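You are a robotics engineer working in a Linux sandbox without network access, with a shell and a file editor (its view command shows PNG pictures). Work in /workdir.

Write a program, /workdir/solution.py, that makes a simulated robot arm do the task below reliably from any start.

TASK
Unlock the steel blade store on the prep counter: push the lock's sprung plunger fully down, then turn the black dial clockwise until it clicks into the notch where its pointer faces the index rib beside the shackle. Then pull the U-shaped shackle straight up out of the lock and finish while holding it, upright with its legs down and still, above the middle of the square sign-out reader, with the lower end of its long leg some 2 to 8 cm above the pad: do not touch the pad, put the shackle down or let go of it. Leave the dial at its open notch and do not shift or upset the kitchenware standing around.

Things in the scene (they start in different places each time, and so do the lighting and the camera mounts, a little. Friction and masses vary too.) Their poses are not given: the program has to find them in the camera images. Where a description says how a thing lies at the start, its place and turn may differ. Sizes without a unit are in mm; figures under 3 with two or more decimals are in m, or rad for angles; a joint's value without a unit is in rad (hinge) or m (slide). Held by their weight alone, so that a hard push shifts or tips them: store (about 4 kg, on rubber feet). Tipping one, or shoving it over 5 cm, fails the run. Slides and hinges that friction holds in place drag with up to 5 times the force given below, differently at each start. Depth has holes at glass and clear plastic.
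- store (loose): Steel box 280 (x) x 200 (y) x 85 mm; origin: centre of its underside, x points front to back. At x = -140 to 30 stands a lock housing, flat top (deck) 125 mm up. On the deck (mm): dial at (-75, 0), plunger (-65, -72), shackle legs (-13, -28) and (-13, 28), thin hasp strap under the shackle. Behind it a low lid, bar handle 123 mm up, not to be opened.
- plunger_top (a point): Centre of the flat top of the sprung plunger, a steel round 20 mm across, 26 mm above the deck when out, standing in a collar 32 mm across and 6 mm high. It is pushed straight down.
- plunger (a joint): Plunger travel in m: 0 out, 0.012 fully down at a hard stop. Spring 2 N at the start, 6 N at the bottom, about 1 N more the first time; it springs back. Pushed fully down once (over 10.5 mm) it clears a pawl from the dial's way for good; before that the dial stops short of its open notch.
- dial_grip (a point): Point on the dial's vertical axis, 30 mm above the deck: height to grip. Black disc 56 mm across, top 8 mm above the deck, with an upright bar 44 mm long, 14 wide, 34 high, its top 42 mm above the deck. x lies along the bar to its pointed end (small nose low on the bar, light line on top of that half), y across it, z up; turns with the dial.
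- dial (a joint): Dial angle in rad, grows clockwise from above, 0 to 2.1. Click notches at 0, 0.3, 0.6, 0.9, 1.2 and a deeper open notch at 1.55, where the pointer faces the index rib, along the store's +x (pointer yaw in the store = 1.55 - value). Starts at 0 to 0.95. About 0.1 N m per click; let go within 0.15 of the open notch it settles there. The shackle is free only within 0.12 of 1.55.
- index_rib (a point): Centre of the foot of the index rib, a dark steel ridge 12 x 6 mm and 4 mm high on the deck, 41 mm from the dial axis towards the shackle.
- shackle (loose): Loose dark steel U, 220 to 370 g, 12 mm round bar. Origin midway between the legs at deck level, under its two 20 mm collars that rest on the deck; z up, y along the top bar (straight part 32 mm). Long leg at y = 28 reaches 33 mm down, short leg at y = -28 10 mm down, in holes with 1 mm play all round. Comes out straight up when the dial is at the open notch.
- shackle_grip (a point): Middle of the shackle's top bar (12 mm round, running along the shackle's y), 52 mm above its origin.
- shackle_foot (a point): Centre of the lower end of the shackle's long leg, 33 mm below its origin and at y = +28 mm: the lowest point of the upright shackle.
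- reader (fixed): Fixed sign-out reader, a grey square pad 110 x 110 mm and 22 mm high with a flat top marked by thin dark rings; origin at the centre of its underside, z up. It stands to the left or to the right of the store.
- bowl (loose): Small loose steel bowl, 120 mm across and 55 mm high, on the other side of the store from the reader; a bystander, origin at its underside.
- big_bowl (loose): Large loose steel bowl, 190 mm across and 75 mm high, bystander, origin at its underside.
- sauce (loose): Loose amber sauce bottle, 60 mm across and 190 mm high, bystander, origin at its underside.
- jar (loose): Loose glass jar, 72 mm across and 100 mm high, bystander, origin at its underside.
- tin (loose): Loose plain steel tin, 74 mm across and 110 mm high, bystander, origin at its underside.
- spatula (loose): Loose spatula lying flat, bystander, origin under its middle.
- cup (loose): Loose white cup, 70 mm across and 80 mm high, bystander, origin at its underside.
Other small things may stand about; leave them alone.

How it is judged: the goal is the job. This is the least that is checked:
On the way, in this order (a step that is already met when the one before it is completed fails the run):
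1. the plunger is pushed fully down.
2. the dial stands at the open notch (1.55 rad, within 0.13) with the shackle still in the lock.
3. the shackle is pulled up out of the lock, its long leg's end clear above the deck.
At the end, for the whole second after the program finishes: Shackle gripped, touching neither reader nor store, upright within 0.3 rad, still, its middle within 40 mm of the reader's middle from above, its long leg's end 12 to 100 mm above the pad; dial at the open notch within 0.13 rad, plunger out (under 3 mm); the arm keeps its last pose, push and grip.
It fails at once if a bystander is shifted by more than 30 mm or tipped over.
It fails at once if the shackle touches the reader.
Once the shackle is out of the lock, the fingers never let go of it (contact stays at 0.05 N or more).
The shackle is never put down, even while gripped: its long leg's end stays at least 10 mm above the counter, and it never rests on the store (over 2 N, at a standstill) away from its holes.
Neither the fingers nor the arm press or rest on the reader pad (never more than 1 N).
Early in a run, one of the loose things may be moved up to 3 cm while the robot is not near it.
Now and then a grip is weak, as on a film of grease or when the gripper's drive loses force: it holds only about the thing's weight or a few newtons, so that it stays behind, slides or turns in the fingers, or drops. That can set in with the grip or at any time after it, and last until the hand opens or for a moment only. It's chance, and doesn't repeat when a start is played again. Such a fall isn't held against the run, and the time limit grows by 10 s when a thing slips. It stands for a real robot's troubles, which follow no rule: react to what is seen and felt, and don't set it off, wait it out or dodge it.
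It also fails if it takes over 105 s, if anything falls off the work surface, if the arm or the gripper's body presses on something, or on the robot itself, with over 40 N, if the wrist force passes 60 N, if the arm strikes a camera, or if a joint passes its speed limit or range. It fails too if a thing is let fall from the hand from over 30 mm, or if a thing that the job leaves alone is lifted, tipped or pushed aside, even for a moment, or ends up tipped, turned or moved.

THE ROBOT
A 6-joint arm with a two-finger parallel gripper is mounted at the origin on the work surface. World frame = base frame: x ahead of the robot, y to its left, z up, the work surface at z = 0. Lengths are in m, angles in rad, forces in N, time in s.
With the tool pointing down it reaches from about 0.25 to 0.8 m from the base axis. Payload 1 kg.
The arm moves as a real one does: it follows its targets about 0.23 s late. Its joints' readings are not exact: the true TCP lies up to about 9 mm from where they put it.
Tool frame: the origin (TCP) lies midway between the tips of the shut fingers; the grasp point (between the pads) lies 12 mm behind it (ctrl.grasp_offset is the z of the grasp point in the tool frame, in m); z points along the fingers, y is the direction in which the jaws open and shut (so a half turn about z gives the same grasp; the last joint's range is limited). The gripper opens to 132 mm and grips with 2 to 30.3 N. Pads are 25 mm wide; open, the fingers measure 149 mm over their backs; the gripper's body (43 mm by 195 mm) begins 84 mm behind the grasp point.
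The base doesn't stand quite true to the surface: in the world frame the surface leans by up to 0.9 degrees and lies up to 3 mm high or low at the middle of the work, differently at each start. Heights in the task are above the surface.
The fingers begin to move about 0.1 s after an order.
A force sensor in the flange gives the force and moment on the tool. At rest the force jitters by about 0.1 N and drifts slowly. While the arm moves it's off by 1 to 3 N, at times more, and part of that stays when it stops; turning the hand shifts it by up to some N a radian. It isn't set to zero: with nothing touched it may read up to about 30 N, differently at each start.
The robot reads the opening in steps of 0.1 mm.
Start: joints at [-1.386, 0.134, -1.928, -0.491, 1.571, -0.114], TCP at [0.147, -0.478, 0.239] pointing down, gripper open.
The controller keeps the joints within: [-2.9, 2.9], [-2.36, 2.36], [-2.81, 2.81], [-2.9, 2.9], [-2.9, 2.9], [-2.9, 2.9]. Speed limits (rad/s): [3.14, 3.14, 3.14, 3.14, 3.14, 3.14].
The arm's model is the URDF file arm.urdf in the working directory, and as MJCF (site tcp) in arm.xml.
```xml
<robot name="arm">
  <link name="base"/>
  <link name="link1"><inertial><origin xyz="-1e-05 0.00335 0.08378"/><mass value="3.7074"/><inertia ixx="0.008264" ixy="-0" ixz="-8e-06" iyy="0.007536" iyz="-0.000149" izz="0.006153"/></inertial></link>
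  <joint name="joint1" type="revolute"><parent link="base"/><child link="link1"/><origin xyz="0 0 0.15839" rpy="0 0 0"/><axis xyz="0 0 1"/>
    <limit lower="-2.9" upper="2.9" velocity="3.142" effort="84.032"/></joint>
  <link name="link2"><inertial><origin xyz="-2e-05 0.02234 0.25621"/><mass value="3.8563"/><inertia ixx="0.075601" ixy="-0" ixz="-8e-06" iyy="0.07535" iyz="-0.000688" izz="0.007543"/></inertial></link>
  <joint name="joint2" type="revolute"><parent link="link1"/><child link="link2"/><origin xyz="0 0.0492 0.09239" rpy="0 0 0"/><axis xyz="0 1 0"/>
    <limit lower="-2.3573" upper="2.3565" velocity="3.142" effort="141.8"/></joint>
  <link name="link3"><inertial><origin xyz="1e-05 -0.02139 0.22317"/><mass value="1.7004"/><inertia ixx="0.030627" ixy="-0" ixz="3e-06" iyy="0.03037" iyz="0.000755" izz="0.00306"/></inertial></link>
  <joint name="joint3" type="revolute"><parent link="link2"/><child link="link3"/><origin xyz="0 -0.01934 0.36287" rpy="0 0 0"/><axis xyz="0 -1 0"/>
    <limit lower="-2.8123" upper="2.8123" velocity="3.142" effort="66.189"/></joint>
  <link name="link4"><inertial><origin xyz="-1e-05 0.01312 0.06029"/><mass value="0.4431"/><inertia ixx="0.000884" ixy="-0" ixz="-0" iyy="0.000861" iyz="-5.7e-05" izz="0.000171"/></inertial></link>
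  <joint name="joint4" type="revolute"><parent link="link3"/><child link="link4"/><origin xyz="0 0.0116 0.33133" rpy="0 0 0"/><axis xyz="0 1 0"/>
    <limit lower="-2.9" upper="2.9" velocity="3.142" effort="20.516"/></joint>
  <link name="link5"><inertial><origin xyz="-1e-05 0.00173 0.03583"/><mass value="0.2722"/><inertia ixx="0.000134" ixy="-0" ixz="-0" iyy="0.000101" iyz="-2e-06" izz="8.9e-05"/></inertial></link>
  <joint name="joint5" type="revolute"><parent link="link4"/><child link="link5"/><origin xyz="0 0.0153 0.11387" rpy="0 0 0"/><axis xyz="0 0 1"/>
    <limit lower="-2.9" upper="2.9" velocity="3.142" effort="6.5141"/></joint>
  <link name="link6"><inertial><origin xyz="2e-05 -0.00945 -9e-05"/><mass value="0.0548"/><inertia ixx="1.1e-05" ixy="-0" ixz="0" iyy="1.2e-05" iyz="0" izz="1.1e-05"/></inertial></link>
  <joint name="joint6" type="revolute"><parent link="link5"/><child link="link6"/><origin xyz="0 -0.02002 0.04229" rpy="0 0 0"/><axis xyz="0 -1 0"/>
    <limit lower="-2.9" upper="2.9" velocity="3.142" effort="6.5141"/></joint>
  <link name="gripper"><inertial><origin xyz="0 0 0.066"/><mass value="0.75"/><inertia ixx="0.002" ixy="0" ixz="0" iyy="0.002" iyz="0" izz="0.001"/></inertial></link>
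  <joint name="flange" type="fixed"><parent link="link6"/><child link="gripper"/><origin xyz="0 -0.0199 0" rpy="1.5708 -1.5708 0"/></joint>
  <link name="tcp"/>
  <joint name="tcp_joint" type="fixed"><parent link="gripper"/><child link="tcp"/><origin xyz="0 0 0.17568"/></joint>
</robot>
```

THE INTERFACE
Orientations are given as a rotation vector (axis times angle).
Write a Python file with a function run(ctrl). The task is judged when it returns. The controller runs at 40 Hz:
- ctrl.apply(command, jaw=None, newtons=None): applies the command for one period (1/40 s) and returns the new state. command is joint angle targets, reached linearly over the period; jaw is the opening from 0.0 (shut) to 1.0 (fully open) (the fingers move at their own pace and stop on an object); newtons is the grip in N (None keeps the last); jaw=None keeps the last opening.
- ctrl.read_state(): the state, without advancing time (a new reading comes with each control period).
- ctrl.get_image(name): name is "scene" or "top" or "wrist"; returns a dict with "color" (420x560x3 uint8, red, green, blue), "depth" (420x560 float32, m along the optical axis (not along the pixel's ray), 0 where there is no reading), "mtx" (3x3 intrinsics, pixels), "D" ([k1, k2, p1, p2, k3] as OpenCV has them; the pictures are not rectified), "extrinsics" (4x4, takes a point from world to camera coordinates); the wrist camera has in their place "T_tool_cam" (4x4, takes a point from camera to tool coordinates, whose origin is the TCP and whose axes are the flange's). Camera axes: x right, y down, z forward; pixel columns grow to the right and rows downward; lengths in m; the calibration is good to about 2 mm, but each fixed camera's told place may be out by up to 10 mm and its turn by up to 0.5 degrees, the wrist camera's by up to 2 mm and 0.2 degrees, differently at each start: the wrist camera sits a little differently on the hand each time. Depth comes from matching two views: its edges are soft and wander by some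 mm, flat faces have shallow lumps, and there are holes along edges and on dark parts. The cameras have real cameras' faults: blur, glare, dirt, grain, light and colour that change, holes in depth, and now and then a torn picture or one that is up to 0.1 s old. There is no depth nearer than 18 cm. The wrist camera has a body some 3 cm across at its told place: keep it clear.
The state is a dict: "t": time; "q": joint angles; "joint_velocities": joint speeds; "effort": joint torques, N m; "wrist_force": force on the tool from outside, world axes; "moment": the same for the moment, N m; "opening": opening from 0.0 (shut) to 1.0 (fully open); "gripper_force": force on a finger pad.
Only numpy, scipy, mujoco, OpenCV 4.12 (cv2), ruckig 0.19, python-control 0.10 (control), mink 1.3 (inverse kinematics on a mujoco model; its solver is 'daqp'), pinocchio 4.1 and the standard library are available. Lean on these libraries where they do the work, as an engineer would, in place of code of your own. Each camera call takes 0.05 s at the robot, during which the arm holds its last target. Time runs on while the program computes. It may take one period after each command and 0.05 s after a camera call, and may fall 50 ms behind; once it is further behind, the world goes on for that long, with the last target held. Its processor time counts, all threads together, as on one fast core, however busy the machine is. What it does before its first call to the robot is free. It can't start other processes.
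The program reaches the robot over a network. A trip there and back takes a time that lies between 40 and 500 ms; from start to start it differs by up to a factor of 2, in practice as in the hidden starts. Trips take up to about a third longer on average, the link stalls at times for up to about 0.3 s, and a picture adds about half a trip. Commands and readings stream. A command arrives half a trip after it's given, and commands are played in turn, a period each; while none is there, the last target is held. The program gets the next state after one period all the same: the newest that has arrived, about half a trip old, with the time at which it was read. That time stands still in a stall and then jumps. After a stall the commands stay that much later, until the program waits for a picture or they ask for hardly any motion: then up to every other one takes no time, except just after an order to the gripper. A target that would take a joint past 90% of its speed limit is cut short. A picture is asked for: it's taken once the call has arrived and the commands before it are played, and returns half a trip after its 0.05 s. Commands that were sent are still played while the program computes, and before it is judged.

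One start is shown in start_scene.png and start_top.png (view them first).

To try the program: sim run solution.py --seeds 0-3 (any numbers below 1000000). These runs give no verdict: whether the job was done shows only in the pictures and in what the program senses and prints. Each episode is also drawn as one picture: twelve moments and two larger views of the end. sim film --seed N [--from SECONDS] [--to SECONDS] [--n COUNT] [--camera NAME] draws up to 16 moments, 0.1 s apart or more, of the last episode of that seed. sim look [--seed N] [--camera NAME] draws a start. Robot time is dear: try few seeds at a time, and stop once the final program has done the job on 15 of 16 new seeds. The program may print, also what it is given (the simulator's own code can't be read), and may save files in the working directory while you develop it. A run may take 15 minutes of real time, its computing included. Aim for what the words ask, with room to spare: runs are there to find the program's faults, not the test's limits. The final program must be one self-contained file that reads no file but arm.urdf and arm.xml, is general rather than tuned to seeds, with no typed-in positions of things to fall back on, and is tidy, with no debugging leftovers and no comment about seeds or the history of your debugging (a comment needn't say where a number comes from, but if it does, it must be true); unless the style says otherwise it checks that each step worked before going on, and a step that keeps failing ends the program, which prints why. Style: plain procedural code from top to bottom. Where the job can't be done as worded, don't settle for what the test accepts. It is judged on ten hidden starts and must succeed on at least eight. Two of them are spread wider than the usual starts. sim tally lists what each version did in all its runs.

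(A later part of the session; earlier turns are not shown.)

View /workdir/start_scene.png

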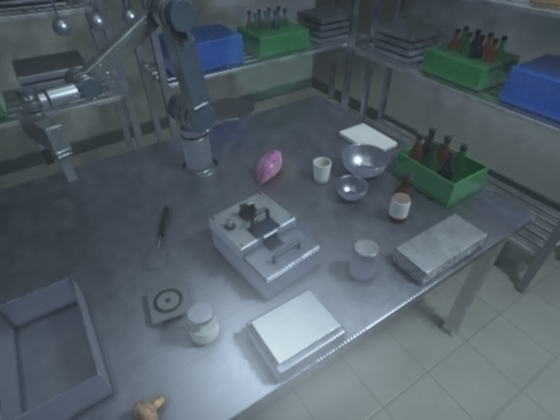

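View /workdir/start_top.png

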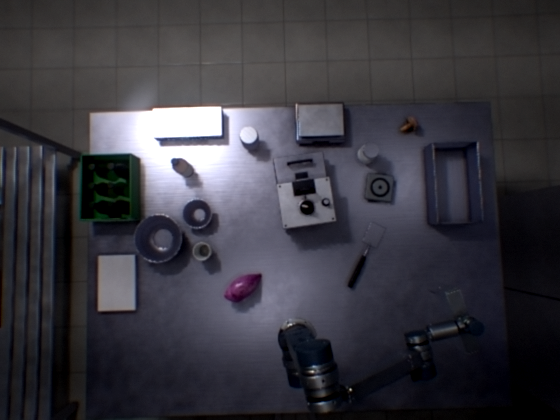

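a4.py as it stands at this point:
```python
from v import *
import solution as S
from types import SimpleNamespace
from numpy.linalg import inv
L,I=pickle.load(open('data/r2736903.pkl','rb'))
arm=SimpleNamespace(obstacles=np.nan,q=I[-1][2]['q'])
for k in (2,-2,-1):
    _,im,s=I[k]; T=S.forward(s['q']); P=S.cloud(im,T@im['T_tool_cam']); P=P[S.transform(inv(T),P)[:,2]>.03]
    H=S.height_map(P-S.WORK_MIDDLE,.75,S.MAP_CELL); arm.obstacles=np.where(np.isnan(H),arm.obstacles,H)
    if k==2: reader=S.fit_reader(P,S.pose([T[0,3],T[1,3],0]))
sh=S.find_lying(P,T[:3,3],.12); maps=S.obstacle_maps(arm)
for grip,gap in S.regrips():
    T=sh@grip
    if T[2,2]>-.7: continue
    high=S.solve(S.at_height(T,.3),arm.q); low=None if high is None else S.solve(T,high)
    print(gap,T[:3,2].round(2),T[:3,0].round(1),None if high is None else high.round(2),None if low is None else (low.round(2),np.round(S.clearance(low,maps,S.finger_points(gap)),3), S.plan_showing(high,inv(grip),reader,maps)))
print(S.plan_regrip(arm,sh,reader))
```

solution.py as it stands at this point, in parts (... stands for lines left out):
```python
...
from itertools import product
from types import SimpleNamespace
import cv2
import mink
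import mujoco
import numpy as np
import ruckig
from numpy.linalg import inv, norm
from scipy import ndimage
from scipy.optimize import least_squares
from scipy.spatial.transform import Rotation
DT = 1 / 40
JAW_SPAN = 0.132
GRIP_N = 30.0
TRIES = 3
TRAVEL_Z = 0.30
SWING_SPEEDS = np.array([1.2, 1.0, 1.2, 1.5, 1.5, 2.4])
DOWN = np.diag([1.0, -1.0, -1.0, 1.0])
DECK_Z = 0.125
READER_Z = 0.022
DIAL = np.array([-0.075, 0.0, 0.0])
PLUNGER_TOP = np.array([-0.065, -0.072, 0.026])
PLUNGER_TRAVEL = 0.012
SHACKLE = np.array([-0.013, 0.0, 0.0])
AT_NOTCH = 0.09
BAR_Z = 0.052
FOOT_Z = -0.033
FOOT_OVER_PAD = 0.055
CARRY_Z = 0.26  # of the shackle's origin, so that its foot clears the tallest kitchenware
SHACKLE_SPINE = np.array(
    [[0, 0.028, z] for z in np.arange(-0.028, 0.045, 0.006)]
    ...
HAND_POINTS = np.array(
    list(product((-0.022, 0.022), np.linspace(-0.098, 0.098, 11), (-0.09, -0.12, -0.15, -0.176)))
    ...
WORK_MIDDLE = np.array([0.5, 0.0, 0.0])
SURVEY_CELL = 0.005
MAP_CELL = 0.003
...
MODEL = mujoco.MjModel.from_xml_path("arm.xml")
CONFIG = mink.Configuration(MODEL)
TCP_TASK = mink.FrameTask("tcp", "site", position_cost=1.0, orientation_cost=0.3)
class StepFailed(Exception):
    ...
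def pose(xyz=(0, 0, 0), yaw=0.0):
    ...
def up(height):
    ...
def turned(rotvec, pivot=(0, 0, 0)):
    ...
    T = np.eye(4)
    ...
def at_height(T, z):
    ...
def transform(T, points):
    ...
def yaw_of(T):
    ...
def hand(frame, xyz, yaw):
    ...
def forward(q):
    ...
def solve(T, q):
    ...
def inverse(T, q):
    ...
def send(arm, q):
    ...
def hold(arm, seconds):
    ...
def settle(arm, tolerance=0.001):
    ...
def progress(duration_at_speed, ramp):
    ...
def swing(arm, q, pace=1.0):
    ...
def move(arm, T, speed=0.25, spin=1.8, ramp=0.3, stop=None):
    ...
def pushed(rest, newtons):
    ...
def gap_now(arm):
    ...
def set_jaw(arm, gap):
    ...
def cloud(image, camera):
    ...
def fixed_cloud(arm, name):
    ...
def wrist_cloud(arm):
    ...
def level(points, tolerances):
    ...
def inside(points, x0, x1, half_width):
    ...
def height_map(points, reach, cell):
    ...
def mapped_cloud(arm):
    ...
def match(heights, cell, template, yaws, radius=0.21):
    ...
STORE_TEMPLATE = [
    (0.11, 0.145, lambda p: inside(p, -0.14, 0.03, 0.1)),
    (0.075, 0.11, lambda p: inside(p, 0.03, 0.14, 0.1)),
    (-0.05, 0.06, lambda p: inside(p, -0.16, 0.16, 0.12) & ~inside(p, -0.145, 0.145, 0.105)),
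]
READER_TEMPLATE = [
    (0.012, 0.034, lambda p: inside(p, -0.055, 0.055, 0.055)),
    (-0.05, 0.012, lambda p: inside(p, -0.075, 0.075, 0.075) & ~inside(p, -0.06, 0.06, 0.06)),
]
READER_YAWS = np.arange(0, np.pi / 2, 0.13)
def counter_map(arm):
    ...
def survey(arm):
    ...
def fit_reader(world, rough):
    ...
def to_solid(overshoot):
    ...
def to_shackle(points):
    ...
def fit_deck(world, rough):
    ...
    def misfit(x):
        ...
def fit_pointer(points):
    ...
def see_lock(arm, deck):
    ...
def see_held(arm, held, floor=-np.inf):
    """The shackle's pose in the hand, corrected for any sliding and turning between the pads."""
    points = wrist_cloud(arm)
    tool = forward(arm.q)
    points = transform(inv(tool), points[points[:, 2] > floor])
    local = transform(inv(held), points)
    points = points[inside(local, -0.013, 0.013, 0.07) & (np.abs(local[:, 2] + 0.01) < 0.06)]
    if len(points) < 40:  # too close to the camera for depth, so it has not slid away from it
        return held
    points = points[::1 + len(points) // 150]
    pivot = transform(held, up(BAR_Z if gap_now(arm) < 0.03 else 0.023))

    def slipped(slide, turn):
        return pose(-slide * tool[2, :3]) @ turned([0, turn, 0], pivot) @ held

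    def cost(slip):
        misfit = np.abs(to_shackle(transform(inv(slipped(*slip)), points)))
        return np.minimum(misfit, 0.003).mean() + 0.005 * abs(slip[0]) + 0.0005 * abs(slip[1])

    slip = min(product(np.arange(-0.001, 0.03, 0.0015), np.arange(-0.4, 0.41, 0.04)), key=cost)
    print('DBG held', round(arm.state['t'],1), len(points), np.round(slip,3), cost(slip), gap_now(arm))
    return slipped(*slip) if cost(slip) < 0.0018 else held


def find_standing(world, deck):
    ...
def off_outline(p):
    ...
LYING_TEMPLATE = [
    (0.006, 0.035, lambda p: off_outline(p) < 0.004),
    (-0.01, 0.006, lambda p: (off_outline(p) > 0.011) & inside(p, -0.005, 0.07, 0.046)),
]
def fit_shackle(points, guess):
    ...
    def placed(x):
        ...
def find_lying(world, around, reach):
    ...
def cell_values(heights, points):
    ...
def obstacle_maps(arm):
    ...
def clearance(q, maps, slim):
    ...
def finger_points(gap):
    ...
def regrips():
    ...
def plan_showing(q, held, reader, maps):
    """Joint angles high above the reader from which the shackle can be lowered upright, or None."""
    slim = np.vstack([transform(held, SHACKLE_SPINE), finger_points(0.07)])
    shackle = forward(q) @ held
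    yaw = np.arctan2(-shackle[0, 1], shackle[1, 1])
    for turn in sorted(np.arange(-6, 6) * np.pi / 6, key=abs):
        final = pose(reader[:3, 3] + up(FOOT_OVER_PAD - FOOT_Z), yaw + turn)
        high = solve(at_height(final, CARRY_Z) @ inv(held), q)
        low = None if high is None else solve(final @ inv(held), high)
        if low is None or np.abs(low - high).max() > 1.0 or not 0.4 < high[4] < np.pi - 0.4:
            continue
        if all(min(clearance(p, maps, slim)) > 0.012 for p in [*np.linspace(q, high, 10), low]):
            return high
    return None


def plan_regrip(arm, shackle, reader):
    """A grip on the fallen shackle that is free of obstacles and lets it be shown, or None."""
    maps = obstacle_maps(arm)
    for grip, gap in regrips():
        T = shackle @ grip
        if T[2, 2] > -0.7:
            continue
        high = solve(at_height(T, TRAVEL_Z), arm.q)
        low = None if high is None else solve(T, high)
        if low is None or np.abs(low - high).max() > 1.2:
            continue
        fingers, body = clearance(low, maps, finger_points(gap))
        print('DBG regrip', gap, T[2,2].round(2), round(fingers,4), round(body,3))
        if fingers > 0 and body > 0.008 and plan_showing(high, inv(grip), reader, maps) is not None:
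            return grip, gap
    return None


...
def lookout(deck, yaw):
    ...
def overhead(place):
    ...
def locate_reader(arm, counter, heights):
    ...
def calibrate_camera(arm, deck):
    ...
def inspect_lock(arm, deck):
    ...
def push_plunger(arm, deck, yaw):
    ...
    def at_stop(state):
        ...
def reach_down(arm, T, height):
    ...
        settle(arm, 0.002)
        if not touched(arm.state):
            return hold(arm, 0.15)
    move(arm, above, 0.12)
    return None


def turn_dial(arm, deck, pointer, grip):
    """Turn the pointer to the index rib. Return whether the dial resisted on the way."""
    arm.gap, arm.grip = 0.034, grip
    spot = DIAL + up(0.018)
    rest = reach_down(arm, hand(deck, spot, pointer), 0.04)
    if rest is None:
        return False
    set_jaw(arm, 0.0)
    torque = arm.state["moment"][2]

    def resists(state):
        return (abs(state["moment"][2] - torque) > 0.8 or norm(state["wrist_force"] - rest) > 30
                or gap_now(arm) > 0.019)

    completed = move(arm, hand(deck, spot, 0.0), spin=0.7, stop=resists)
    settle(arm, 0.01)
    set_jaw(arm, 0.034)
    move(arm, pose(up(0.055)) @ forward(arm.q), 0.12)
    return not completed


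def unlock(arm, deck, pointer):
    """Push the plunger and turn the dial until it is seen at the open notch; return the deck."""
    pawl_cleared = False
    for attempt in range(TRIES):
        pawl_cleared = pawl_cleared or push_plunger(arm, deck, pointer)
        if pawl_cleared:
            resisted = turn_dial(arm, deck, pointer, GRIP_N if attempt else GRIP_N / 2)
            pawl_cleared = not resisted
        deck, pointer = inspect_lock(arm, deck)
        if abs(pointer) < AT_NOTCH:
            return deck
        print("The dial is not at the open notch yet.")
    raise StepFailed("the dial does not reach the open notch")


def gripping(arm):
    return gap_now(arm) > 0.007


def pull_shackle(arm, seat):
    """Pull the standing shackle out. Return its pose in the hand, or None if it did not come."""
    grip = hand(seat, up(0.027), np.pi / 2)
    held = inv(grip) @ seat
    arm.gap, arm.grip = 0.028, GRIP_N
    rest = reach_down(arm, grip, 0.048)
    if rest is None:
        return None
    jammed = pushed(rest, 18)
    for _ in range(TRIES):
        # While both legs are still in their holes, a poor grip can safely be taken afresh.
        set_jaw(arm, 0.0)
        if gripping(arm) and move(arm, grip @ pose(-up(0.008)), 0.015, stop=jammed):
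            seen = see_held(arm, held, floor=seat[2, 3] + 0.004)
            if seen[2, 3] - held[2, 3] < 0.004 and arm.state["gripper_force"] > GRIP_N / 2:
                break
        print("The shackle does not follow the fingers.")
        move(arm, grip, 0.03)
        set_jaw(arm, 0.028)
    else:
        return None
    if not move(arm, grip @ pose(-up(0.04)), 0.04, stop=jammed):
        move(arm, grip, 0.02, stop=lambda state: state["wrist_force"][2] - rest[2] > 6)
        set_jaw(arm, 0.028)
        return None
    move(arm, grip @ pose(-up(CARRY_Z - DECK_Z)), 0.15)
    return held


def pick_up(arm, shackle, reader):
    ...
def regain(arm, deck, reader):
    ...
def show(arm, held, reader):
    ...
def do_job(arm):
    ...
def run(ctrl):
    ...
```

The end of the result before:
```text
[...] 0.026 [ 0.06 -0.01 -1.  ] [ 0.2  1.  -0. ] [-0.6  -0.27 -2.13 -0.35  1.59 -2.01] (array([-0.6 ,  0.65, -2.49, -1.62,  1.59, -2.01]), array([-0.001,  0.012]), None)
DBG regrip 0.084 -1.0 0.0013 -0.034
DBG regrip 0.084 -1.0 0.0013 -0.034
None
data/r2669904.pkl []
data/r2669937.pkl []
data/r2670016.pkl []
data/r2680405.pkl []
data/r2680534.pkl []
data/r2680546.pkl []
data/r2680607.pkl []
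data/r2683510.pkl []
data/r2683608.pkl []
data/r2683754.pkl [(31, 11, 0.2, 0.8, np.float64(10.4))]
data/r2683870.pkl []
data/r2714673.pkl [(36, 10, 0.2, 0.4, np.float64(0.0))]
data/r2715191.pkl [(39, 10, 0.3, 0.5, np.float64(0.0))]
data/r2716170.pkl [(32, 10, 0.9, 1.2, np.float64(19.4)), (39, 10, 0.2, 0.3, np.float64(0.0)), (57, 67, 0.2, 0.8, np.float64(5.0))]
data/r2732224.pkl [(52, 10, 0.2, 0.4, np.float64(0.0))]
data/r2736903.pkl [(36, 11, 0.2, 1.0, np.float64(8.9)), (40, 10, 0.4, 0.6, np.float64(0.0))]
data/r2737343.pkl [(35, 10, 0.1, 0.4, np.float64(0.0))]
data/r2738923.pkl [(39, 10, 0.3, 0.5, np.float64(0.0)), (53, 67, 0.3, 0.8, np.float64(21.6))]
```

```bash
cd /workdir; python - <<'E'
s=open('solution.py').read()
def rep(a,b):
    global s
    assert s.count(a)==1,(a,s.count(a)); s=s.replace(a,b)
def span(a,b,new):
    global s
    i=s.index(a); j=s.index(b,i); s=s[:i]+new+s[j:]
rep("np.abs(low - high).max() > 1.0","np.abs(low - high).max() > 1.8")
rep("np.abs(low - high).max() > 1.2","np.abs(low - high).max() > 1.8")
rep("if fingers > 0 and","if fingers > -0.001 and")
rep('["gripper_force"] > GRIP_N / 2','["gripper_force"] > 0.9 * GRIP_N')
span("def turn_dial","def gripping",'''def turn_dial(arm, deck, pointer, grip):
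    """Turn the pointer to the index rib, giving up if the dial resists."""
    arm.gap, arm.grip = 0.034, grip
    spot = DIAL + up(0.018)
    rest = reach_down(arm, hand(deck, spot, pointer), 0.04)
    if rest is None:
        return
    set_jaw(arm, 0.0)
    torque = arm.state["moment"][2]
    strained = pushed(rest, 30)

    def resists(state):
        return strained(state) or abs(state["moment"][2] - torque) > 0.8 or gap_now(arm) > 0.018

    move(arm, hand(deck, spot, 0.0), spin=0.7, stop=resists)
    settle(arm, 0.01)
    set_jaw(arm, 0.034)
    move(arm, pose(up(0.055)) @ forward(arm.q), 0.12)


def unlock(arm, deck, pointer):
    """Push the plunger and turn the dial until it is seen at the open notch; return the deck."""
    for attempt in range(TRIES + 1):
        if push_plunger(arm, deck, pointer):
            turn_dial(arm, deck, pointer, GRIP_N if attempt else GRIP_N / 2)
        else:
            print("The plunger's stop was not felt.")
        deck, pointer = inspect_lock(arm, deck)
        if abs(pointer) < AT_NOTCH:
            return deck
        print("The dial is not at the open notch yet.")
    raise StepFailed("the dial does not reach the open notch")


''')
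open('solution.py','w').write(s)
E
python a4.py | cut -c1-220 | tail -22; cat solution.py
```

```text
0.026 [ 0.06 -0.01 -1.  ] [ 0.2  1.  -0. ] [-0.6  -0.27 -2.13 -0.35  1.59 -2.01] (array([-0.6 ,  0.7 , -2.48, -1.66,  1.59, -2.01]), array([-0.012,  0.001]), None)
0.026 [ 0.41 -0.07 -0.91] [-0.2 -1.   0. ] [-0.7  -0.39 -2.42 -0.84  1.79  1.06] (array([-0.7 ,  1.04, -2.58, -2.43,  1.79,  1.06]), array([-0.009,  0.039]), array([ 0.45665504,  0.73652739, -1.81042125, -2.1420807 ,  1.
       -1.73727851]))
0.026 [ 0.41 -0.07 -0.91] [ 0.2  1.  -0. ] [-0.7  -0.39 -2.42 -0.84  1.79 -2.08] (array([-0.7 ,  1.04, -2.58, -2.43,  1.79, -2.08]), array([-0.009,  0.039]), array([ 0.4566551 ,  0.73652398, -1.81042505, -2.14207321,  1.
        1.40431104]))
0.026 [ 0.06 -0.01 -1.  ] [-0.2 -1.   0. ] [-0.6  -0.27 -2.13 -0.35  1.59  1.13] (array([-0.6 ,  0.65, -2.49, -1.62,  1.59,  1.13]), array([-0.001,  0.077]), None)
0.026 [ 0.06 -0.01 -1.  ] [ 0.2  1.  -0. ] [-0.6  -0.27 -2.13 -0.35  1.59 -2.01] (array([-0.6 ,  0.65, -2.49, -1.62,  1.59, -2.01]), array([-0.001,  0.012]), None)
DBG regrip 0.084 -0.87 0.0013 -0.027
DBG regrip 0.084 -0.87 0.0013 -0.027
DBG regrip 0.084 -0.97 0.0013 -0.039
DBG regrip 0.084 -0.97 0.0013 -0.039
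DBG regrip 0.084 -1.0 0.0013 -0.034
DBG regrip 0.084 -1.0 0.0013 -0.034
DBG regrip 0.026 -0.91 -0.0227 0.029
DBG regrip 0.026 -0.91 -0.0227 0.029
DBG regrip 0.026 -1.0 -0.0122 0.066
DBG regrip 0.026 -1.0 -0.0122 0.001
DBG regrip 0.026 -0.91 -0.0086 0.039
DBG regrip 0.026 -0.91 -0.0086 0.039
DBG regrip 0.026 -1.0 -0.0012 0.077
DBG regrip 0.026 -1.0 -0.0012 0.012
None
"""Unlock the blade store and hold its shackle above the sign-out reader.

Poses are 4x4 matrices in the world frame. The deck frame has the store's axes
and lies on the top of the lock housing. Lengths are in m.
"""
from itertools import product
from types import SimpleNamespace

import cv2
import mink
import mujoco
import numpy as np
import ruckig
from numpy.linalg import inv, norm
from scipy import ndimage
from scipy.optimize import least_squares
from scipy.spatial.transform import Rotation

DT = 1 / 40
JAW_SPAN = 0.132
GRIP_N = 30.0
TRIES = 3
TRAVEL_Z = 0.30
SWING_SPEEDS = np.array([1.2, 1.0, 1.2, 1.5, 1.5, 2.4])
DOWN = np.diag([1.0, -1.0, -1.0, 1.0])

DECK_Z = 0.125
READER_Z = 0.022
DIAL = np.array([-0.075, 0.0, 0.0])
PLUNGER_TOP = np.array([-0.065, -0.072, 0.026])
PLUNGER_TRAVEL = 0.012
SHACKLE = np.array([-0.013, 0.0, 0.0])
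AT_NOTCH = 0.09
BAR_Z = 0.052
FOOT_Z = -0.033
FOOT_OVER_PAD = 0.055
CARRY_Z = 0.26  # of the shackle's origin, so that its foot clears the tallest kitchenware
SHACKLE_SPINE = np.array(
    [[0, 0.028, z] for z in np.arange(-0.028, 0.045, 0.006)]
    + [[0, -0.028, z] for z in np.arange(-0.004, 0.045, 0.006)]
    + [[0, y, BAR_Z] for y in np.arange(-0.018, 0.019, 0.006)])

# Points on the gripper's body and on the wrist camera, in the tool frame.
HAND_POINTS = np.array(
    list(product((-0.022, 0.022), np.linspace(-0.098, 0.098, 11), (-0.09, -0.12, -0.15, -0.176)))
    + list(product((0.06, 0.1), (-0.02, 0.02), (-0.135, -0.175))))
WORK_MIDDLE = np.array([0.5, 0.0, 0.0])
SURVEY_CELL = 0.005
MAP_CELL = 0.003

cv2.setNumThreads(1)
MODEL = mujoco.MjModel.from_xml_path("arm.xml")
CONFIG = mink.Configuration(MODEL)
TCP_TASK = mink.FrameTask("tcp", "site", position_cost=1.0, orientation_cost=0.3)


class StepFailed(Exception):
    """A step could not be done; the message says why."""


# ---------------------------------------------------------------- geometry

def pose(xyz=(0, 0, 0), yaw=0.0):
    c, s = np.cos(yaw), np.sin(yaw)
    return np.array([[c, -s, 0, xyz[0]], [s, c, 0, xyz[1]], [0, 0, 1, xyz[2]], [0, 0, 0, 1.0]])


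def up(height):
    return np.array([0.0, 0.0, height])


def turned(rotvec, pivot=(0, 0, 0)):
    """Rotation about an axis through a pivot."""
    T = np.eye(4)
    T[:3, :3] = Rotation.from_rotvec(rotvec).as_matrix()
    T[:3, 3] = pivot - T[:3, :3] @ pivot
    return T


def at_height(T, z):
    return pose(up(z - T[2, 3])) @ T


def transform(T, points):
    return points @ T[:3, :3].T + T[:3, 3]


def yaw_of(T):
    return np.arctan2(T[1, 0], T[0, 0])


def hand(frame, xyz, yaw):
    """Tool pose at a point of a frame, fingers along its -z, pads along yaw."""
    return frame @ pose(xyz, yaw) @ DOWN


def forward(q):
    CONFIG.update(q)
    return CONFIG.get_transform_frame_to_world("tcp", "site").as_matrix()


def solve(T, q):
    """Joint angles near q that put the tool at T, or None if there are none within range."""
    CONFIG.update(q)
    TCP_TASK.set_target(mink.SE3.from_matrix(T))
    for _ in range(30):
        step = mink.solve_ik(CONFIG, [TCP_TASK], 1.0, "daqp", damping=1e-6, limits=[])
        size = np.abs(step).max()
        CONFIG.integrate_inplace(step, 0.4 / max(size, 0.4))
        if size < 3e-3:
            q = (CONFIG.q + np.pi) % (2 * np.pi) - np.pi
            in_range = (np.abs(q) < MODEL.jnt_range[:, 1] - 0.05).all()
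            return q if in_range and norm(TCP_TASK.compute_error(CONFIG)) < 1e-3 else None
    return None


def inverse(T, q):
    q = solve(T, q)
    if q is None:
        raise StepFailed(f"the arm cannot reach {T[:3, 3].round(3)}")
    return q


# ------------------------------------------------------------------ motion

def send(arm, q):
    arm.q = q
    arm.state = arm.ctrl.apply(q, jaw=arm.gap / JAW_SPAN, newtons=arm.grip)
    if arm.state["gripper_force"] > 1:
        arm.last_pressing_q = arm.state["q"]


def hold(arm, seconds):
    """Keep the target for a while; return the mean wrist force."""
    forces = []
    for _ in range(round(seconds / DT)):
        send(arm, arm.q)
        forces.append(arm.state["wrist_force"])
    return np.mean(forces, axis=0)


def settle(arm, tolerance=0.001):
    """Wait until the joints have caught up with their targets."""
    for _ in range(60):
        send(arm, arm.q)
        if np.abs(arm.state["q"] - arm.q).max() < tolerance:
            break


def progress(duration_at_speed, ramp):
    """Jerk-limited fractions of a path, from 0 to 1, one for each period."""
    speed = 1 / max(duration_at_speed, 0.1)
    plan, path = ruckig.InputParameter(1), ruckig.Trajectory(1)
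    plan.target_position = [1.0]
    plan.max_velocity = [speed]
    plan.max_acceleration = [2 * speed / ramp]
    plan.max_jerk = [4 * speed / ramp**2]
    ruckig.Ruckig(1).calculate(plan, path)
    times = np.linspace(0, path.duration, int(path.duration / DT) + 2)[1:]
    return [path.at_time(t)[0][0] for t in times]


def swing(arm, q, pace=1.0):
    """Move through free space, straight in joint space."""
    start = arm.q
    for s in progress(np.max(np.abs(q - start) / SWING_SPEEDS) / pace, 0.5):
        send(arm, start + s * (q - start))


def move(arm, T, speed=0.25, spin=1.8, ramp=0.3, stop=None):
    """Move the tool in a line. Return False if stop(state) ended the move early."""
    start = forward(arm.q)
    shift = T[:3, 3] - start[:3, 3]
    turn = Rotation.from_matrix(T[:3, :3] @ start[:3, :3].T).as_rotvec()
    for s in progress(max(norm(shift) / speed, norm(turn) / spin), ramp):
        target = pose(start[:3, 3] + s * shift)
        target[:3, :3] = Rotation.from_rotvec(s * turn).as_matrix() @ start[:3, :3]
        send(arm, inverse(target, arm.q))
        if stop and stop(arm.state):
            return False
    return True


def pushed(rest, newtons):
    """Stop condition: the wrist force has left its resting value."""
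    return lambda state: norm(state["wrist_force"] - rest) > newtons


def gap_now(arm):
    return arm.state["opening"] * JAW_SPAN


def set_jaw(arm, gap):
    """Open or shut the fingers and wait until they arrive or press on something."""
    arm.gap = gap
    for _ in range(80):
        send(arm, arm.q)
        pressing = gap == 0 and arm.state["gripper_force"] > 0.8 * arm.grip
        if pressing or abs(gap_now(arm) - gap) < 0.002:
            break


# -------------------------------------------------------------- perception

def cloud(image, camera):
    """World points of a depth picture, without those smeared across depth edges."""
    depth = image["depth"]
    kernel = np.ones((3, 3), np.uint8)
    spread = cv2.dilate(depth, kernel) - cv2.erode(np.where(depth > 0, depth, 9), kernel)
    rows, cols = np.nonzero((depth > 0) & (spread < 0.035 * depth))
    pixels = np.c_[cols, rows].astype(np.float32)[:, None]
    rays = cv2.undistortPoints(pixels, image["mtx"], image["D"])[:, 0]
    z = depth[rows, cols]
    return transform(camera, np.c_[rays * z[:, None], z])


def fixed_cloud(arm, name):
    image = arm.ctrl.get_image(name)
    return cloud(image, inv(image["extrinsics"]))


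def wrist_cloud(arm):
    settle(arm, 0.002)
    image = arm.ctrl.get_image("wrist")
    send(arm, arm.q)
    return cloud(image, forward(arm.state["q"]) @ pose(arm.camera_shift) @ image["T_tool_cam"])


def level(points, tolerances):
    """Pose of the nearly level plane on which most of the points lie."""
    if len(points) < 200:
        raise StepFailed("too little depth to see a surface")
    points = points[::1 + len(points) // 5000]
    rows = np.c_[points[:, :2], np.ones(len(points))]
    plane = up(np.median(points[:, 2]))
    for tolerance in tolerances:
        near = np.abs(points[:, 2] - rows @ plane) < tolerance
        plane = np.linalg.lstsq(rows[near], points[near, 2], rcond=None)[0]
    return pose(up(plane[2])) @ turned([plane[1], -plane[0], 0])


def inside(points, x0, x1, half_width):
    x, y = points[..., 0], points[..., 1]
    return (x > x0) & (x < x1) & (np.abs(y) < half_width)


def height_map(points, reach, cell):
    """Highest point in each cell of a square about the origin; NaN where unseen."""
    size = 2 * round(reach / cell) + 1
    index = np.rint(points[:, :2] / cell).astype(int) + size // 2
    keep = ((index >= 0) & (index < size)).all(axis=1)
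    heights = np.full((size, size), np.nan)
    np.fmax.at(heights, tuple(index[keep].T), points[keep, 2])
    return heights


def mapped_cloud(arm):
    """Wrist points, which also update the map of obstacles."""
    points = wrist_cloud(arm)
    points = points[transform(inv(forward(arm.q)), points)[:, 2] > 0.03]
    heights = height_map(points - WORK_MIDDLE, 0.75, MAP_CELL)
    arm.obstacles = np.where(np.isnan(heights), arm.obstacles, heights)
    return points


def match(heights, cell, template, yaws, radius=0.21):
    """Best pose of a template in a height map, and its score from -1 to 1.

    A template is a list of (lowest height, highest height, region test).
    """
    half = round(radius / cell)
    grid = np.moveaxis(np.mgrid[-half:half + 1, -half:half + 1] * cell, 0, -1)
    votes = [np.where(np.isnan(heights), 0, np.where((heights > low) & (heights < high), 1, -1))
             .astype(np.float32) for low, high, _ in template]
    best, best_score = None, -np.inf
    for yaw in yaws:
        local = grid @ pose(yaw=yaw)[:2, :2]
        score = 0
        for vote, (_, _, region) in zip(votes, template):
            mask = region(local).astype(np.float32)
            score += cv2.filter2D(vote, -1, mask / mask.sum(), borderType=cv2.BORDER_CONSTANT)
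        if score.max() > best_score:
            index = np.array(np.unravel_index(score.argmax(), score.shape))
            best, best_score = pose([*(index - len(heights) // 2) * cell, 0], yaw), score.max()
    return best, best_score / len(template)


STORE_TEMPLATE = [
    (0.11, 0.145, lambda p: inside(p, -0.14, 0.03, 0.1)),
    (0.075, 0.11, lambda p: inside(p, 0.03, 0.14, 0.1)),
    (-0.05, 0.06, lambda p: inside(p, -0.16, 0.16, 0.12) & ~inside(p, -0.145, 0.145, 0.105)),
]
READER_TEMPLATE = [
    (0.012, 0.034, lambda p: inside(p, -0.055, 0.055, 0.055)),
    (-0.05, 0.012, lambda p: inside(p, -0.075, 0.075, 0.075) & ~inside(p, -0.06, 0.06, 0.06)),
]
READER_YAWS = np.arange(0, np.pi / 2, 0.13)


def counter_map(arm):
    """Frame on the counter ahead of the robot, and the fixed cameras' heights above it."""
    middle = pose(WORK_MIDDLE)
    frames, maps = [], []
    for name in ("top", "scene"):
        points = transform(inv(middle), fixed_cloud(arm, name))
        points = points[inside(points, -0.4, 0.45, 0.65) & (np.abs(points[:, 2] - 0.1) < 0.16)]
        surface = level(points[points[:, 2] < 0.04], (0.025, 0.015, 0.008, 0.008))
        frames.append(middle @ surface)
        maps.append(height_map(transform(inv(surface), points), 0.65, SURVEY_CELL))
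    return frames[0], np.where(np.isnan(maps[0]), maps[1], maps[0])


def survey(arm):
    """The counter's frame and height map, and the deck's rough pose, from the fixed cameras."""
    for _ in range(TRIES):
        counter, heights = counter_map(arm)
        store, score = match(heights, SURVEY_CELL, STORE_TEMPLATE, np.arange(-1.6, 1.6, 0.1))
        print('DBG survey', score)
        if score > 0.45:
            return counter, heights, counter @ store @ pose(up(DECK_Z))
    raise StepFailed("the fixed cameras do not show the store")


def fit_reader(world, rough):
    """Pose of the reader's top from wrist points about a rough pose of its underside, or None."""
    points = transform(inv(rough), world)
    points = points[inside(points, -0.2, 0.2, 0.2)]
    surface = level(points[points[:, 2] < 0.035], (0.012, 0.006, 0.003))
    heights = height_map(transform(inv(surface), points), 0.2, MAP_CELL)
    reader, score = match(heights, MAP_CELL, READER_TEMPLATE, READER_YAWS, 0.11)
    print('DBG reader', score, (surface@reader)[:3,3])
    return rough @ surface @ reader @ pose(up(READER_Z)) if score > 0.7 else None


def to_solid(overshoot):
    """Signed distance to a box or post, from the overshoot along each of its axes."""
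    return norm(np.maximum(overshoot, 0), axis=1) + np.minimum(overshoot.max(axis=1), 0)


def to_shackle(points):
    """Signed distance to the shackle, for points in its own frame."""
    x, y, z = points.T
    off_leg = np.abs(y) - 0.028
    off_bend = (np.abs(y) - 0.016 + z - BAR_Z) / np.sqrt(2)
    off_spine = np.max([off_leg, off_bend, z - BAR_Z], axis=0)
    bar = to_solid(np.c_[np.hypot(x, off_spine) - 0.006, np.where(y > 0, FOOT_Z, -0.010) - z])
    collars = to_solid(np.c_[np.hypot(x, off_leg) - 0.010, np.abs(z - 0.003) - 0.003])
    return np.minimum(bar, collars)


def fit_deck(world, rough):
    """Pose of the deck from wrist points: its plane, then its place, then its exact outline."""
    points = transform(inv(rough), world)
    deck = rough @ level(points[inside(points, -0.13, 0.02, 0.09) & (np.abs(points[:, 2]) < 0.025)],
                         (0.006, 0.003, 0.0015, 0.001))
    heights = height_map(transform(inv(deck), world) + up(DECK_Z), 0.21, 0.004)
    deck = deck @ match(heights, 0.004, STORE_TEMPLATE, np.arange(-0.2, 0.21, 0.05))[0]

    points = transform(inv(deck), world)
    points = points[inside(points, -0.15, 0.04, 0.11) & (np.abs(points[:, 2]) < 0.002)]
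    rim = []
    for along, strips in ((0, np.arange(-0.13, 0.02, 0.004)), (1, np.arange(-0.09, 0.09, 0.004))):
        for start in strips:
            strip = points[(points[:, along] >= start) & (points[:, along] < start + 0.004)]
< truncated lines 387-496 >
...len shackle within reach of a place, or None."""
    centre = np.array([*around[:2], 0])
    seen = height_map(world - centre, reach, MAP_CELL)
    heights = seen[tuple(ndimage.distance_transform_edt(np.isnan(seen), return_indices=True)[1])]
    ground = ndimage.grey_opening(heights, size=9)
    flat, score = match(seen - ground, MAP_CELL, LYING_TEMPLATE, np.arange(0, 2 * np.pi, 0.2), 0.085)
    flat = pose(centre) @ flat
    points = world[inside(transform(inv(flat), world), -0.045, 0.07, 0.046)]
    points = points[points[:, 2] > cell_values(ground, points - centre) + 0.004]
    print('DBG template', score, len(points))
    if score < 0.5 or len(points) < 80:
        return None
    lying_z = np.median(cell_values(heights, transform(flat, SHACKLE_SPINE[:, ::-1]) - centre)) - 0.006
    points = points[np.abs(points[:, 2] - lying_z) < 0.025]
    guess = at_height(flat, lying_z) @ turned([0, np.pi / 2, 0])
    fits = [fit_shackle(points[::1 + len(points) // 600], guess @ pose(yaw=roll)) for roll in (0, np.pi)]
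    shackle, cover, inliers = max(fits, key=lambda fit: fit[1] * fit[2])
    print('DBG lying', [f[1:] for f in fits], shackle[:3,3].round(3), shackle[2,:3].round(2))
    return shackle if cover > 0.75 and abs(shackle[2, 0]) > 0.6 else None


# ---------------------------------------------------------------- planning

def cell_values(heights, points):
    index = np.rint(points[:, :2] / MAP_CELL).astype(int) + len(heights) // 2
    return heights[tuple(index.clip(0, len(heights) - 1).T)]


def obstacle_maps(arm):
    """Heights of the obstacles as seen, and widened to leave the bulky parts a margin."""
    heights = cv2.medianBlur(np.nan_to_num(arm.obstacles, nan=-0.02).astype(np.float32), 3)
    return heights, cv2.dilate(heights, cv2.getStructuringElement(cv2.MORPH_ELLIPSE, (11, 11)))


def clearance(q, maps, slim):
    """Least heights above the obstacles: of the slim points in the tool frame, and of hand and wrist."""
    tool = forward(q)
    slim = transform(tool, slim)
    joints = CONFIG.data.xpos[4:8]
    spine = np.linspace(joints[:-1], joints[1:], 5).reshape(-1, 1, 3)
    wrist = spine + list(product((-0.03, 0.03), (-0.03, 0.03), (-0.05,)))
    bulky = np.vstack([transform(tool, HAND_POINTS), wrist.reshape(-1, 3)])
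    return [np.min(points[:, 2] - cell_values(heights, points - WORK_MIDDLE))
            for points, heights in zip((slim, bulky), maps)]


def finger_points(gap):
    sides = np.outer([-1, 1], gap / 2 + np.array([0, 0.0045, 0.009])).ravel()
    return np.array(list(product((-0.0125, 0, 0.0125), sides, np.arange(0, -0.09, -0.01))))


def regrips():
    """Ways to grip a fallen shackle, best first: (tool pose in its frame, opening to approach with)."""
    for tilt, side, flip in product((0.7, 0.45, 0.2, 0.0), (1, -1), (0, np.pi)):
        sunk = 0.0045 - 0.0125 * np.sin(tilt)  # of the TCP, so that a finger's corner just passes the legs
        across_legs = pose([side * sunk, 0, 0.023]) @ turned([0, side * (np.pi / 2 + tilt), 0])
        yield across_legs @ pose(yaw=flip), 0.084
    for depth, angle, flip in product((0.015, 0.004), (0.8, -0.8, 1.2, -1.2, 1.57, -1.57), (1, -1)):
        across_bar = pose(up(BAR_Z)) @ turned([0, angle, 0])
        yield hand(across_bar, up(-depth), flip * np.pi / 2), 0.026


def plan_showing(q, held, reader, maps):
    """Joint angles high above the reader from which the shackle can be lowered upright, or None."""
    slim = np.vstack([transform(held, SHACKLE_SPINE), finger_points(0.07)])
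    shackle = forward(q) @ held
    yaw = np.arctan2(-shackle[0, 1], shackle[1, 1])
    for turn in sorted(np.arange(-6, 6) * np.pi / 6, key=abs):
        final = pose(reader[:3, 3] + up(FOOT_OVER_PAD - FOOT_Z), yaw + turn)
        high = solve(at_height(final, CARRY_Z) @ inv(held), q)
        low = None if high is None else solve(final @ inv(held), high)
        if low is None or np.abs(low - high).max() > 1.8 or not 0.4 < high[4] < np.pi - 0.4:
            continue
        if all(min(clearance(p, maps, slim)) > 0.012 for p in [*np.linspace(q, high, 10), low]):
            return high
    return None


def plan_regrip(arm, shackle, reader):
    """A grip on the fallen shackle that is free of obstacles and lets it be shown, or None."""
    maps = obstacle_maps(arm)
    for grip, gap in regrips():
        T = shackle @ grip
        if T[2, 2] > -0.7:
            continue
        high = solve(at_height(T, TRAVEL_Z), arm.q)
        low = None if high is None else solve(T, high)
        if low is None or np.abs(low - high).max() > 1.8:
            continue
        fingers, body = clearance(low, maps, finger_points(gap))
        print('DBG regrip', gap, T[2,2].round(2), round(fingers,4), round(body,3))
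        if fingers > -0.001 and body > 0.008 and plan_showing(high, inv(grip), reader, maps) is not None:
            return grip, gap
    return None


# ------------------------------------------------------------------- steps

def lookout(deck, yaw):
    """Tool pose from which the wrist camera sees the whole deck."""
    return hand(deck, [-0.055, 0, 0.10], yaw)


def overhead(place):
    """Tool pose at travel height from which the wrist camera sees a place and its surroundings."""
    bearing = np.arctan2(place[1], place[0])
    return hand(pose(yaw=bearing), [min(norm(place[:2]) + 0.02, 0.68), 0, TRAVEL_Z], -bearing)


def locate_reader(arm, counter, heights):
    """Visit the likeliest places in the height map until the wrist camera sees the reader."""
    heights = heights.copy()
    for _ in range(TRIES + 1):
        place, _ = match(heights, SURVEY_CELL, READER_TEMPLATE, READER_YAWS, 0.11)
        swing(arm, inverse(overhead((counter @ place)[:3, 3]), arm.q))
        for _ in range(2):
            reader = fit_reader(mapped_cloud(arm), counter @ place)
            if reader is not None:
                return reader
        row, col = np.rint(place[:2, 3] / SURVEY_CELL).astype(int) + len(heights) // 2
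        heights[max(row - 20, 0):row + 20, max(col - 20, 0):col + 20] = np.nan
    raise StepFailed("the reader is not to be found")


def calibrate_camera(arm, deck):
    """Find the wrist camera's sideways mounting error, which changes sign when the hand turns half round.

    Return the corrected deck and the pointer's yaw.
    """
    for _ in range(TRIES):
        swing(arm, inverse(at_height(lookout(deck, -np.pi / 2), TRAVEL_Z), np.r_[arm.q[:5], np.pi / 2]))
        move(arm, lookout(deck, -np.pi / 2))
        first, _ = see_lock(arm, deck)
        swing(arm, inverse(lookout(first, np.pi / 2), np.r_[arm.q[:5], -np.pi / 2]))
        deck, pointer = see_lock(arm, first)
        error = (transform(deck, DIAL) - transform(first, DIAL)) * [0.5, 0.5, 0]
        print('DBG cam', error)
        if norm(error) < 0.005:
            arm.camera_shift = -forward(arm.q)[:3, :3].T @ error
            return pose(-error) @ deck, pointer
    raise StepFailed("two views of the lock keep disagreeing")


def inspect_lock(arm, deck):
    arm.gap = JAW_SPAN
    move(arm, lookout(deck, np.pi / 2))
    return see_lock(arm, deck)


def push_plunger(arm, deck, yaw):
    """Push the plunger with the shut fingers. Return whether its hard stop was felt."""
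    arm.gap = 0.0
    above = hand(deck, PLUNGER_TOP + up(0.05), yaw)
    move(arm, above)
    move(arm, hand(deck, PLUNGER_TOP + up(0.007), yaw), 0.12)
    settle(arm, 0.002)
    rest = hold(arm, 0.25)

    def at_stop(state):
        return state["wrist_force"][2] - rest[2] > 10.5

    if move(arm, hand(deck, PLUNGER_TOP - up(0.009), yaw), 0.015, stop=at_stop):
        settle(arm, 0.002)
        move(arm, hand(deck, PLUNGER_TOP - up(PLUNGER_TRAVEL + 0.006), yaw), 0.002, stop=at_stop)
    force = hold(arm, 0.4)[2] - rest[2]
    travel = PLUNGER_TOP[2] - transform(inv(deck), forward(arm.state["q"])[:3, 3])[2]
    print('DBG plunger', force, travel)
    move(arm, above, 0.12)
    felt = force > 9.5 and abs(travel - PLUNGER_TRAVEL) < 0.005
    if felt:  # the stop's known height gives the camera's mounting error along the fingers
        arm.camera_shift[2] += travel - PLUNGER_TRAVEL
    return felt


def reach_down(arm, T, height):
    """Lower the open fingers onto a grip. Return the resting force, or None if they met something."""
    above = pose(up(height)) @ T
    move(arm, above)
    settle(arm, 0.01)
    touched = pushed(hold(arm, 0.1), 7)
    if move(arm, pose(up(0.01)) @ T, 0.06, stop=touched) and move(arm, T, 0.02, stop=touched):
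        settle(arm, 0.002)
        if not touched(arm.state):
            return hold(arm, 0.15)
    move(arm, above, 0.12)
    return None


def turn_dial(arm, deck, pointer, grip):
    """Turn the pointer to the index rib, giving up if the dial resists."""
    arm.gap, arm.grip = 0.034, grip
    spot = DIAL + up(0.018)
    rest = reach_down(arm, hand(deck, spot, pointer), 0.04)
    if rest is None:
        return
    set_jaw(arm, 0.0)
    torque = arm.state["moment"][2]
    strained = pushed(rest, 30)

    def resists(state):
        return strained(state) or abs(state["moment"][2] - torque) > 0.8 or gap_now(arm) > 0.018

    move(arm, hand(deck, spot, 0.0), spin=0.7, stop=resists)
    settle(arm, 0.01)
    set_jaw(arm, 0.034)
    move(arm, pose(up(0.055)) @ forward(arm.q), 0.12)


def unlock(arm, deck, pointer):
    """Push the plunger and turn the dial until it is seen at the open notch; return the deck."""
    for attempt in range(TRIES + 1):
        if push_plunger(arm, deck, pointer):
            turn_dial(arm, deck, pointer, GRIP_N if attempt else GRIP_N / 2)
        else:
            print("The plunger's stop was not felt.")
        deck, pointer = inspect_lock(arm, deck)
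        if abs(pointer) < AT_NOTCH:
            return deck
        print("The dial is not at the open notch yet.")
    raise StepFailed("the dial does not reach the open notch")


def gripping(arm):
    return gap_now(arm) > 0.007


def pull_shackle(arm, seat):
    """Pull the standing shackle out. Return its pose in the hand, or None if it did not come."""
    grip = hand(seat, up(0.027), np.pi / 2)
    held = inv(grip) @ seat
    arm.gap, arm.grip = 0.028, GRIP_N
    rest = reach_down(arm, grip, 0.048)
    if rest is None:
        return None
    jammed = pushed(rest, 18)
    for _ in range(TRIES):
        # While both legs are still in their holes, a poor grip can safely be taken afresh.
        set_jaw(arm, 0.0)
        if gripping(arm) and move(arm, grip @ pose(-up(0.008)), 0.015, stop=jammed):
            seen = see_held(arm, held, floor=seat[2, 3] + 0.004)
            if seen[2, 3] - held[2, 3] < 0.004 and arm.state["gripper_force"] > 0.9 * GRIP_N:
                break
        print("The shackle does not follow the fingers.")
        move(arm, grip, 0.03)
        set_jaw(arm, 0.028)
    else:
        return None
    if not move(arm, grip @ pose(-up(0.04)), 0.04, stop=jammed):
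        move(arm, grip, 0.02, stop=lambda state: state["wrist_force"][2] - rest[2] > 6)
        set_jaw(arm, 0.028)
        return None
    move(arm, grip @ pose(-up(CARRY_Z - DECK_Z)), 0.15)
    return held


def pick_up(arm, shackle, reader):
    """Grip the fallen shackle and lift it. Return its pose in the hand, or None."""
    plan = plan_regrip(arm, shackle, reader)
    if plan is None:
        raise StepFailed("the shackle has fallen where the hand cannot get at it")
    grip, arm.gap = plan
    arm.grip = GRIP_N
    swing(arm, inverse(at_height(shackle @ grip, TRAVEL_Z), arm.q))
    move(arm, pose(up(0.07)) @ shackle @ grip)
    closer = find_lying(wrist_cloud(arm), shackle[:3, 3], 0.12)
    if closer is not None and norm(closer - shackle) < 0.3:
        shackle = closer
    if reach_down(arm, shackle @ grip, 0.04) is None:
        return None
    set_jaw(arm, 0.0)
    move(arm, at_height(shackle @ grip, TRAVEL_Z), 0.15)
    return inv(grip)


def regain(arm, deck, reader):
    """Find the shackle and grip it anew. Return its pose in the hand, or None."""
    lock = transform(deck, SHACKLE)
    away = (lock - reader[:3, 3]) / norm(lock - reader[:3, 3])
    places = (forward(arm.last_pressing_q)[:3, 3], reader[:3, 3], lock - 0.1 * away, lock + 0.15 * away)
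    move(arm, at_height(forward(arm.q), TRAVEL_Z))
    arm.gap = 0.0  # shut fingers hide the least
    for place in places:
        swing(arm, inverse(overhead(place), arm.q))
        points = mapped_cloud(arm)
        if find_standing(points, deck) is not None:
            deck, pointer = inspect_lock(arm, deck)
            if abs(pointer) > AT_NOTCH:
                deck = unlock(arm, deck, pointer)
            seat = find_standing(wrist_cloud(arm), deck)
            return None if seat is None else pull_shackle(arm, seat)
        shackle = find_lying(points, place, 0.35)
        if shackle is not None:
            arm.gap = JAW_SPAN
            swing(arm, inverse(overhead(shackle[:3, 3]), arm.q))
            closer = find_lying(mapped_cloud(arm), shackle[:3, 3], 0.12)
            return pick_up(arm, shackle if closer is None else closer, reader)
    raise StepFailed("the fallen shackle is nowhere to be seen")


def show(arm, held, reader):
    """Hold the shackle upright above the reader. Return False if it has left the fingers."""
    if not gripping(arm):
        return False
    high = plan_showing(arm.q, held, reader, obstacle_maps(arm))
    if high is None:
        raise StepFailed("there is no free way to the reader")
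    swing(arm, high, 0.6)
    final = pose(reader[:3, 3] + up(FOOT_OVER_PAD - FOOT_Z), yaw_of(forward(high) @ held))
    for _ in range(TRIES + 2):
        move(arm, final @ inv(held), 0.15, spin=0.6, stop=lambda _: not gripping(arm))
        held = see_held(arm, held) if gripping(arm) else held
        if not gripping(arm):
            return False
        error = inv(final) @ forward(arm.q) @ held
        if norm(error[:3, 3]) < 0.007 and error[2, 2] > np.cos(0.15):
            return True
    raise StepFailed("the shackle keeps slipping in the fingers")


def do_job(arm):
    counter, heights, deck = survey(arm)
    move(arm, at_height(forward(arm.q), TRAVEL_Z))
    reader = locate_reader(arm, counter, heights)
    deck, pointer = calibrate_camera(arm, deck)
    deck = unlock(arm, deck, pointer)

    held = pull_shackle(arm, deck @ pose(SHACKLE))
    for attempt in range(TRIES + 1):
        if held is not None and show(arm, held, reader):
            return
        if attempt < TRIES:
            print("The shackle is not in the hand: looking for it.")
            held = regain(arm, deck, reader)
    raise StepFailed("the shackle does not stay in the hand")


def run(ctrl):
    state = ctrl.read_state()
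    arm = SimpleNamespace(ctrl=ctrl, state=state, q=np.array(state["q"]), gap=JAW_SPAN, grip=GRIP_N,
                          camera_shift=np.zeros(3), obstacles=np.nan, last_pressing_q=state["q"])
    try:
        do_job(arm)
        print("Done: holding the shackle above the reader.")
    except StepFailed as reason:
        print(f"Stopped: {reason}.")
```

```bash
cd /workdir; python - <<'E'
import re
s=open('solution.py').read()
def rep(a,b):
    global s
    assert s.count(a)==1,(a,s.count(a)); s=s.replace(a,b)
def span(a,b,new):
    global s
    i=s.index(a); j=s.index(b,i); s=s[:i]+new+s[j:]
s=re.sub(r"^ *print\('DBG.*\n","",s,flags=re.M)
rep('''        move(arm, grip, 0.03)
        set_jaw(arm, 0.028)
''','''        set_jaw(arm, 0.028)
        move(arm, grip, 0.03)
''')
rep('''        move(arm, grip, 0.02, stop=lambda state: state["wrist_force"][2] - rest[2] > 6)
        set_jaw(arm, 0.028)
        return None
''','''        settle(arm, 0.01)
        if jammed(arm.state):
            print("The shackle jams in the lock.")
            set_jaw(arm, 0.028)
            return None
''')
rep("# too close to the camera for depth, so it has not slid away from it","# too little of it has depth to improve on what is known")
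rep('''def fit_deck(world, rough):
    """Pose of the deck from wrist points: its plane, then its place, then its exact outline."""''','''def fit_deck(world, rough):
    """Fit the deck to wrist points: its plane, then its place, then its exact outline.

    Return its pose and the share of the outline that fits.
    """''')
rep("np.arange(-1.6, 1.6, 0.1))","STORE_YAWS)")
rep("READER_TEMPLATE = [","STORE_YAWS = np.arange(-1.6, 1.6, 0.1)  # the lock's end faces the robot\nREADER_TEMPLATE = [")
rep("def settle(arm, tolerance=0.001)","def settle(arm, tolerance)")
rep("spin=1.8, ramp=0.3, stop","spin=1.8, stop"); rep("norm(turn) / spin), ramp)","norm(turn) / spin), 0.3)")
rep('''        if abs(pointer) < AT_NOTCH:
            return deck
''','''        if abs(pointer) < AT_NOTCH:
            print(f"Unlocked: the pointer is {abs(pointer):.2f} rad from the index rib.")
            return deck
''')
rep('''np.cos(0.15):
            return True
''','''np.cos(0.15):
            foot = transform(inv(reader) @ forward(arm.q) @ held, np.array([0, 0.028, FOOT_Z]))
            print(f"Done: holding the shackle with its foot {foot[2] * 1000:.0f} mm above the reader.")
            return True
''')
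rep('''        print("Done: holding the shackle above the reader.")
''','')
rep('''def do_job(arm):
''','''def do_job(arm):
    """Find the store and the reader, unlock, then bring the shackle to the reader."""
''')
rep('''def gripping(arm):
    return gap_now(arm) > 0.007


''','')
rep('''def set_jaw''','''def gripping(arm):
    """Whether something keeps the closing fingers apart."""
    return gap_now(arm) > 0.007


def set_jaw''')
rep('''    arm = SimpleNamespace(ctrl=ctrl, state=state, q=np.array(state["q"]), gap=JAW_SPAN, grip=GRIP_N,
                          camera_shift=np.zeros(3), obstacles=np.nan, last_pressing_q=state["q"])
''','''    arm = SimpleNamespace(
        ctrl=ctrl, state=state,
        q=np.array(state["q"]), gap=JAW_SPAN, grip=GRIP_N,  # the current orders
        camera_shift=np.zeros(3),  # correction to the wrist camera's place on the hand
        obstacles=np.nan,  # height map, filled in by the wrist camera
        last_pressing_q=state["q"],  # where the fingers last held something
    )
''')
rep("AT_NOTCH = 0.09\n","AT_NOTCH = 0.09  # largest angle between the pointer and the index rib that counts as open\n")
rep("BAR_Z = 0.052\n","\n# The shackle, in its own frame.\nBAR_Z = 0.052\n")
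rep('''FOOT_OVER_PAD = 0.055
CARRY_Z = 0.26  # of the shackle's origin, so that its foot clears the tallest kitchenware
''','')
rep("TRAVEL_Z = 0.30\n","TRAVEL_Z = 0.30\nCARRY_Z = 0.26  # of the shackle's origin, so that its foot clears the tallest kitchenware\nFOOT_OVER_PAD = 0.055\n")
rep("DECK_Z = 0.125\nREADER_Z = 0.022\n","# Heights above the counter, and the lock's parts in the deck frame.\nDECK_Z = 0.125\nREADER_Z = 0.022\n")
open('solution.py','w').write(s)
E
python -m pyflakes solution.py; grep -c DBG solution.py; sim run solution.py --seeds 100-105
```

```text
0
seed 100: ran (40.75 s, 0.59 s of it while the program computed)
  peaks (forces smoothed over 0.04 s; joint_speed as a share of its limit): {'wrist_N': 20.29, 'joint_speed': 0.76}
  printed:
    Unlocked: the pointer is 0.01 rad from the index rib.
    Done: holding the shackle with its foot 54 mm above the reader.
seed 101: ran (41.5 s, 0.61 s of it while the program computed)
  peaks (forces smoothed over 0.04 s; joint_speed as a share of its limit): {'wrist_N': 20.92, 'joint_speed': 0.76}
  printed:
    Unlocked: the pointer is 0.01 rad from the index rib.
    Done: holding the shackle with its foot 55 mm above the reader.
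seed 102: ran (43.07 s, 0.59 s of it while the program computed)
  peaks (forces smoothed over 0.04 s; joint_speed as a share of its limit): {'wrist_N': 28.65, 'joint_speed': 0.76}
  printed:
    Unlocked: the pointer is 0.02 rad from the index rib.
    Done: holding the shackle with its foot 54 mm above the reader.
seed 103: ran (43.58 s, 0.59 s of it while the program computed)
  peaks (forces smoothed over 0.04 s; joint_speed as a share of its limit): {'wrist_N': 24.41, 'joint_speed': 0.76}
  printed:
    Unlocked: the pointer is 0.00 rad from the index rib.
    Done: holding the shackle with its foot 55 mm above the reader.
seed 104: ran (43.23 s, 0.57 s of it while the program computed)
  peaks (forces smoothed over 0.04 s; joint_speed as a share of its limit): {'wrist_N': 25.14, 'joint_speed': 0.75}
  printed:
    Unlocked: the pointer is 0.01 rad from the index rib.
    Done: holding the shackle with its foot 54 mm above the reader.
seed 105: ran (39.93 s, 0.57 s of it while the program computed)
  peaks (forces smoothed over 0.04 s; joint_speed as a share of its limit): {'wrist_N': 21.04, 'joint_speed': 0.76}
  printed:
    Unlocked: the pointer is 0.01 rad from the index rib.
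    Done: holding the shackle with its foot 54 mm above the reader.
seed 100 drawn, picture: /workdir/pics/film_29_100.png
seed 101 drawn, picture: /workdir/pics/film_29_101.png
seed 102 drawn, picture: /workdir/pics/film_29_102.png
seed 103 drawn, picture: /workdir/pics/film_29_103.png
seed 104 drawn, picture: /workdir/pics/film_29_104.png
seed 105 drawn, picture: /workdir/pics/film_29_105.png
6 run
```

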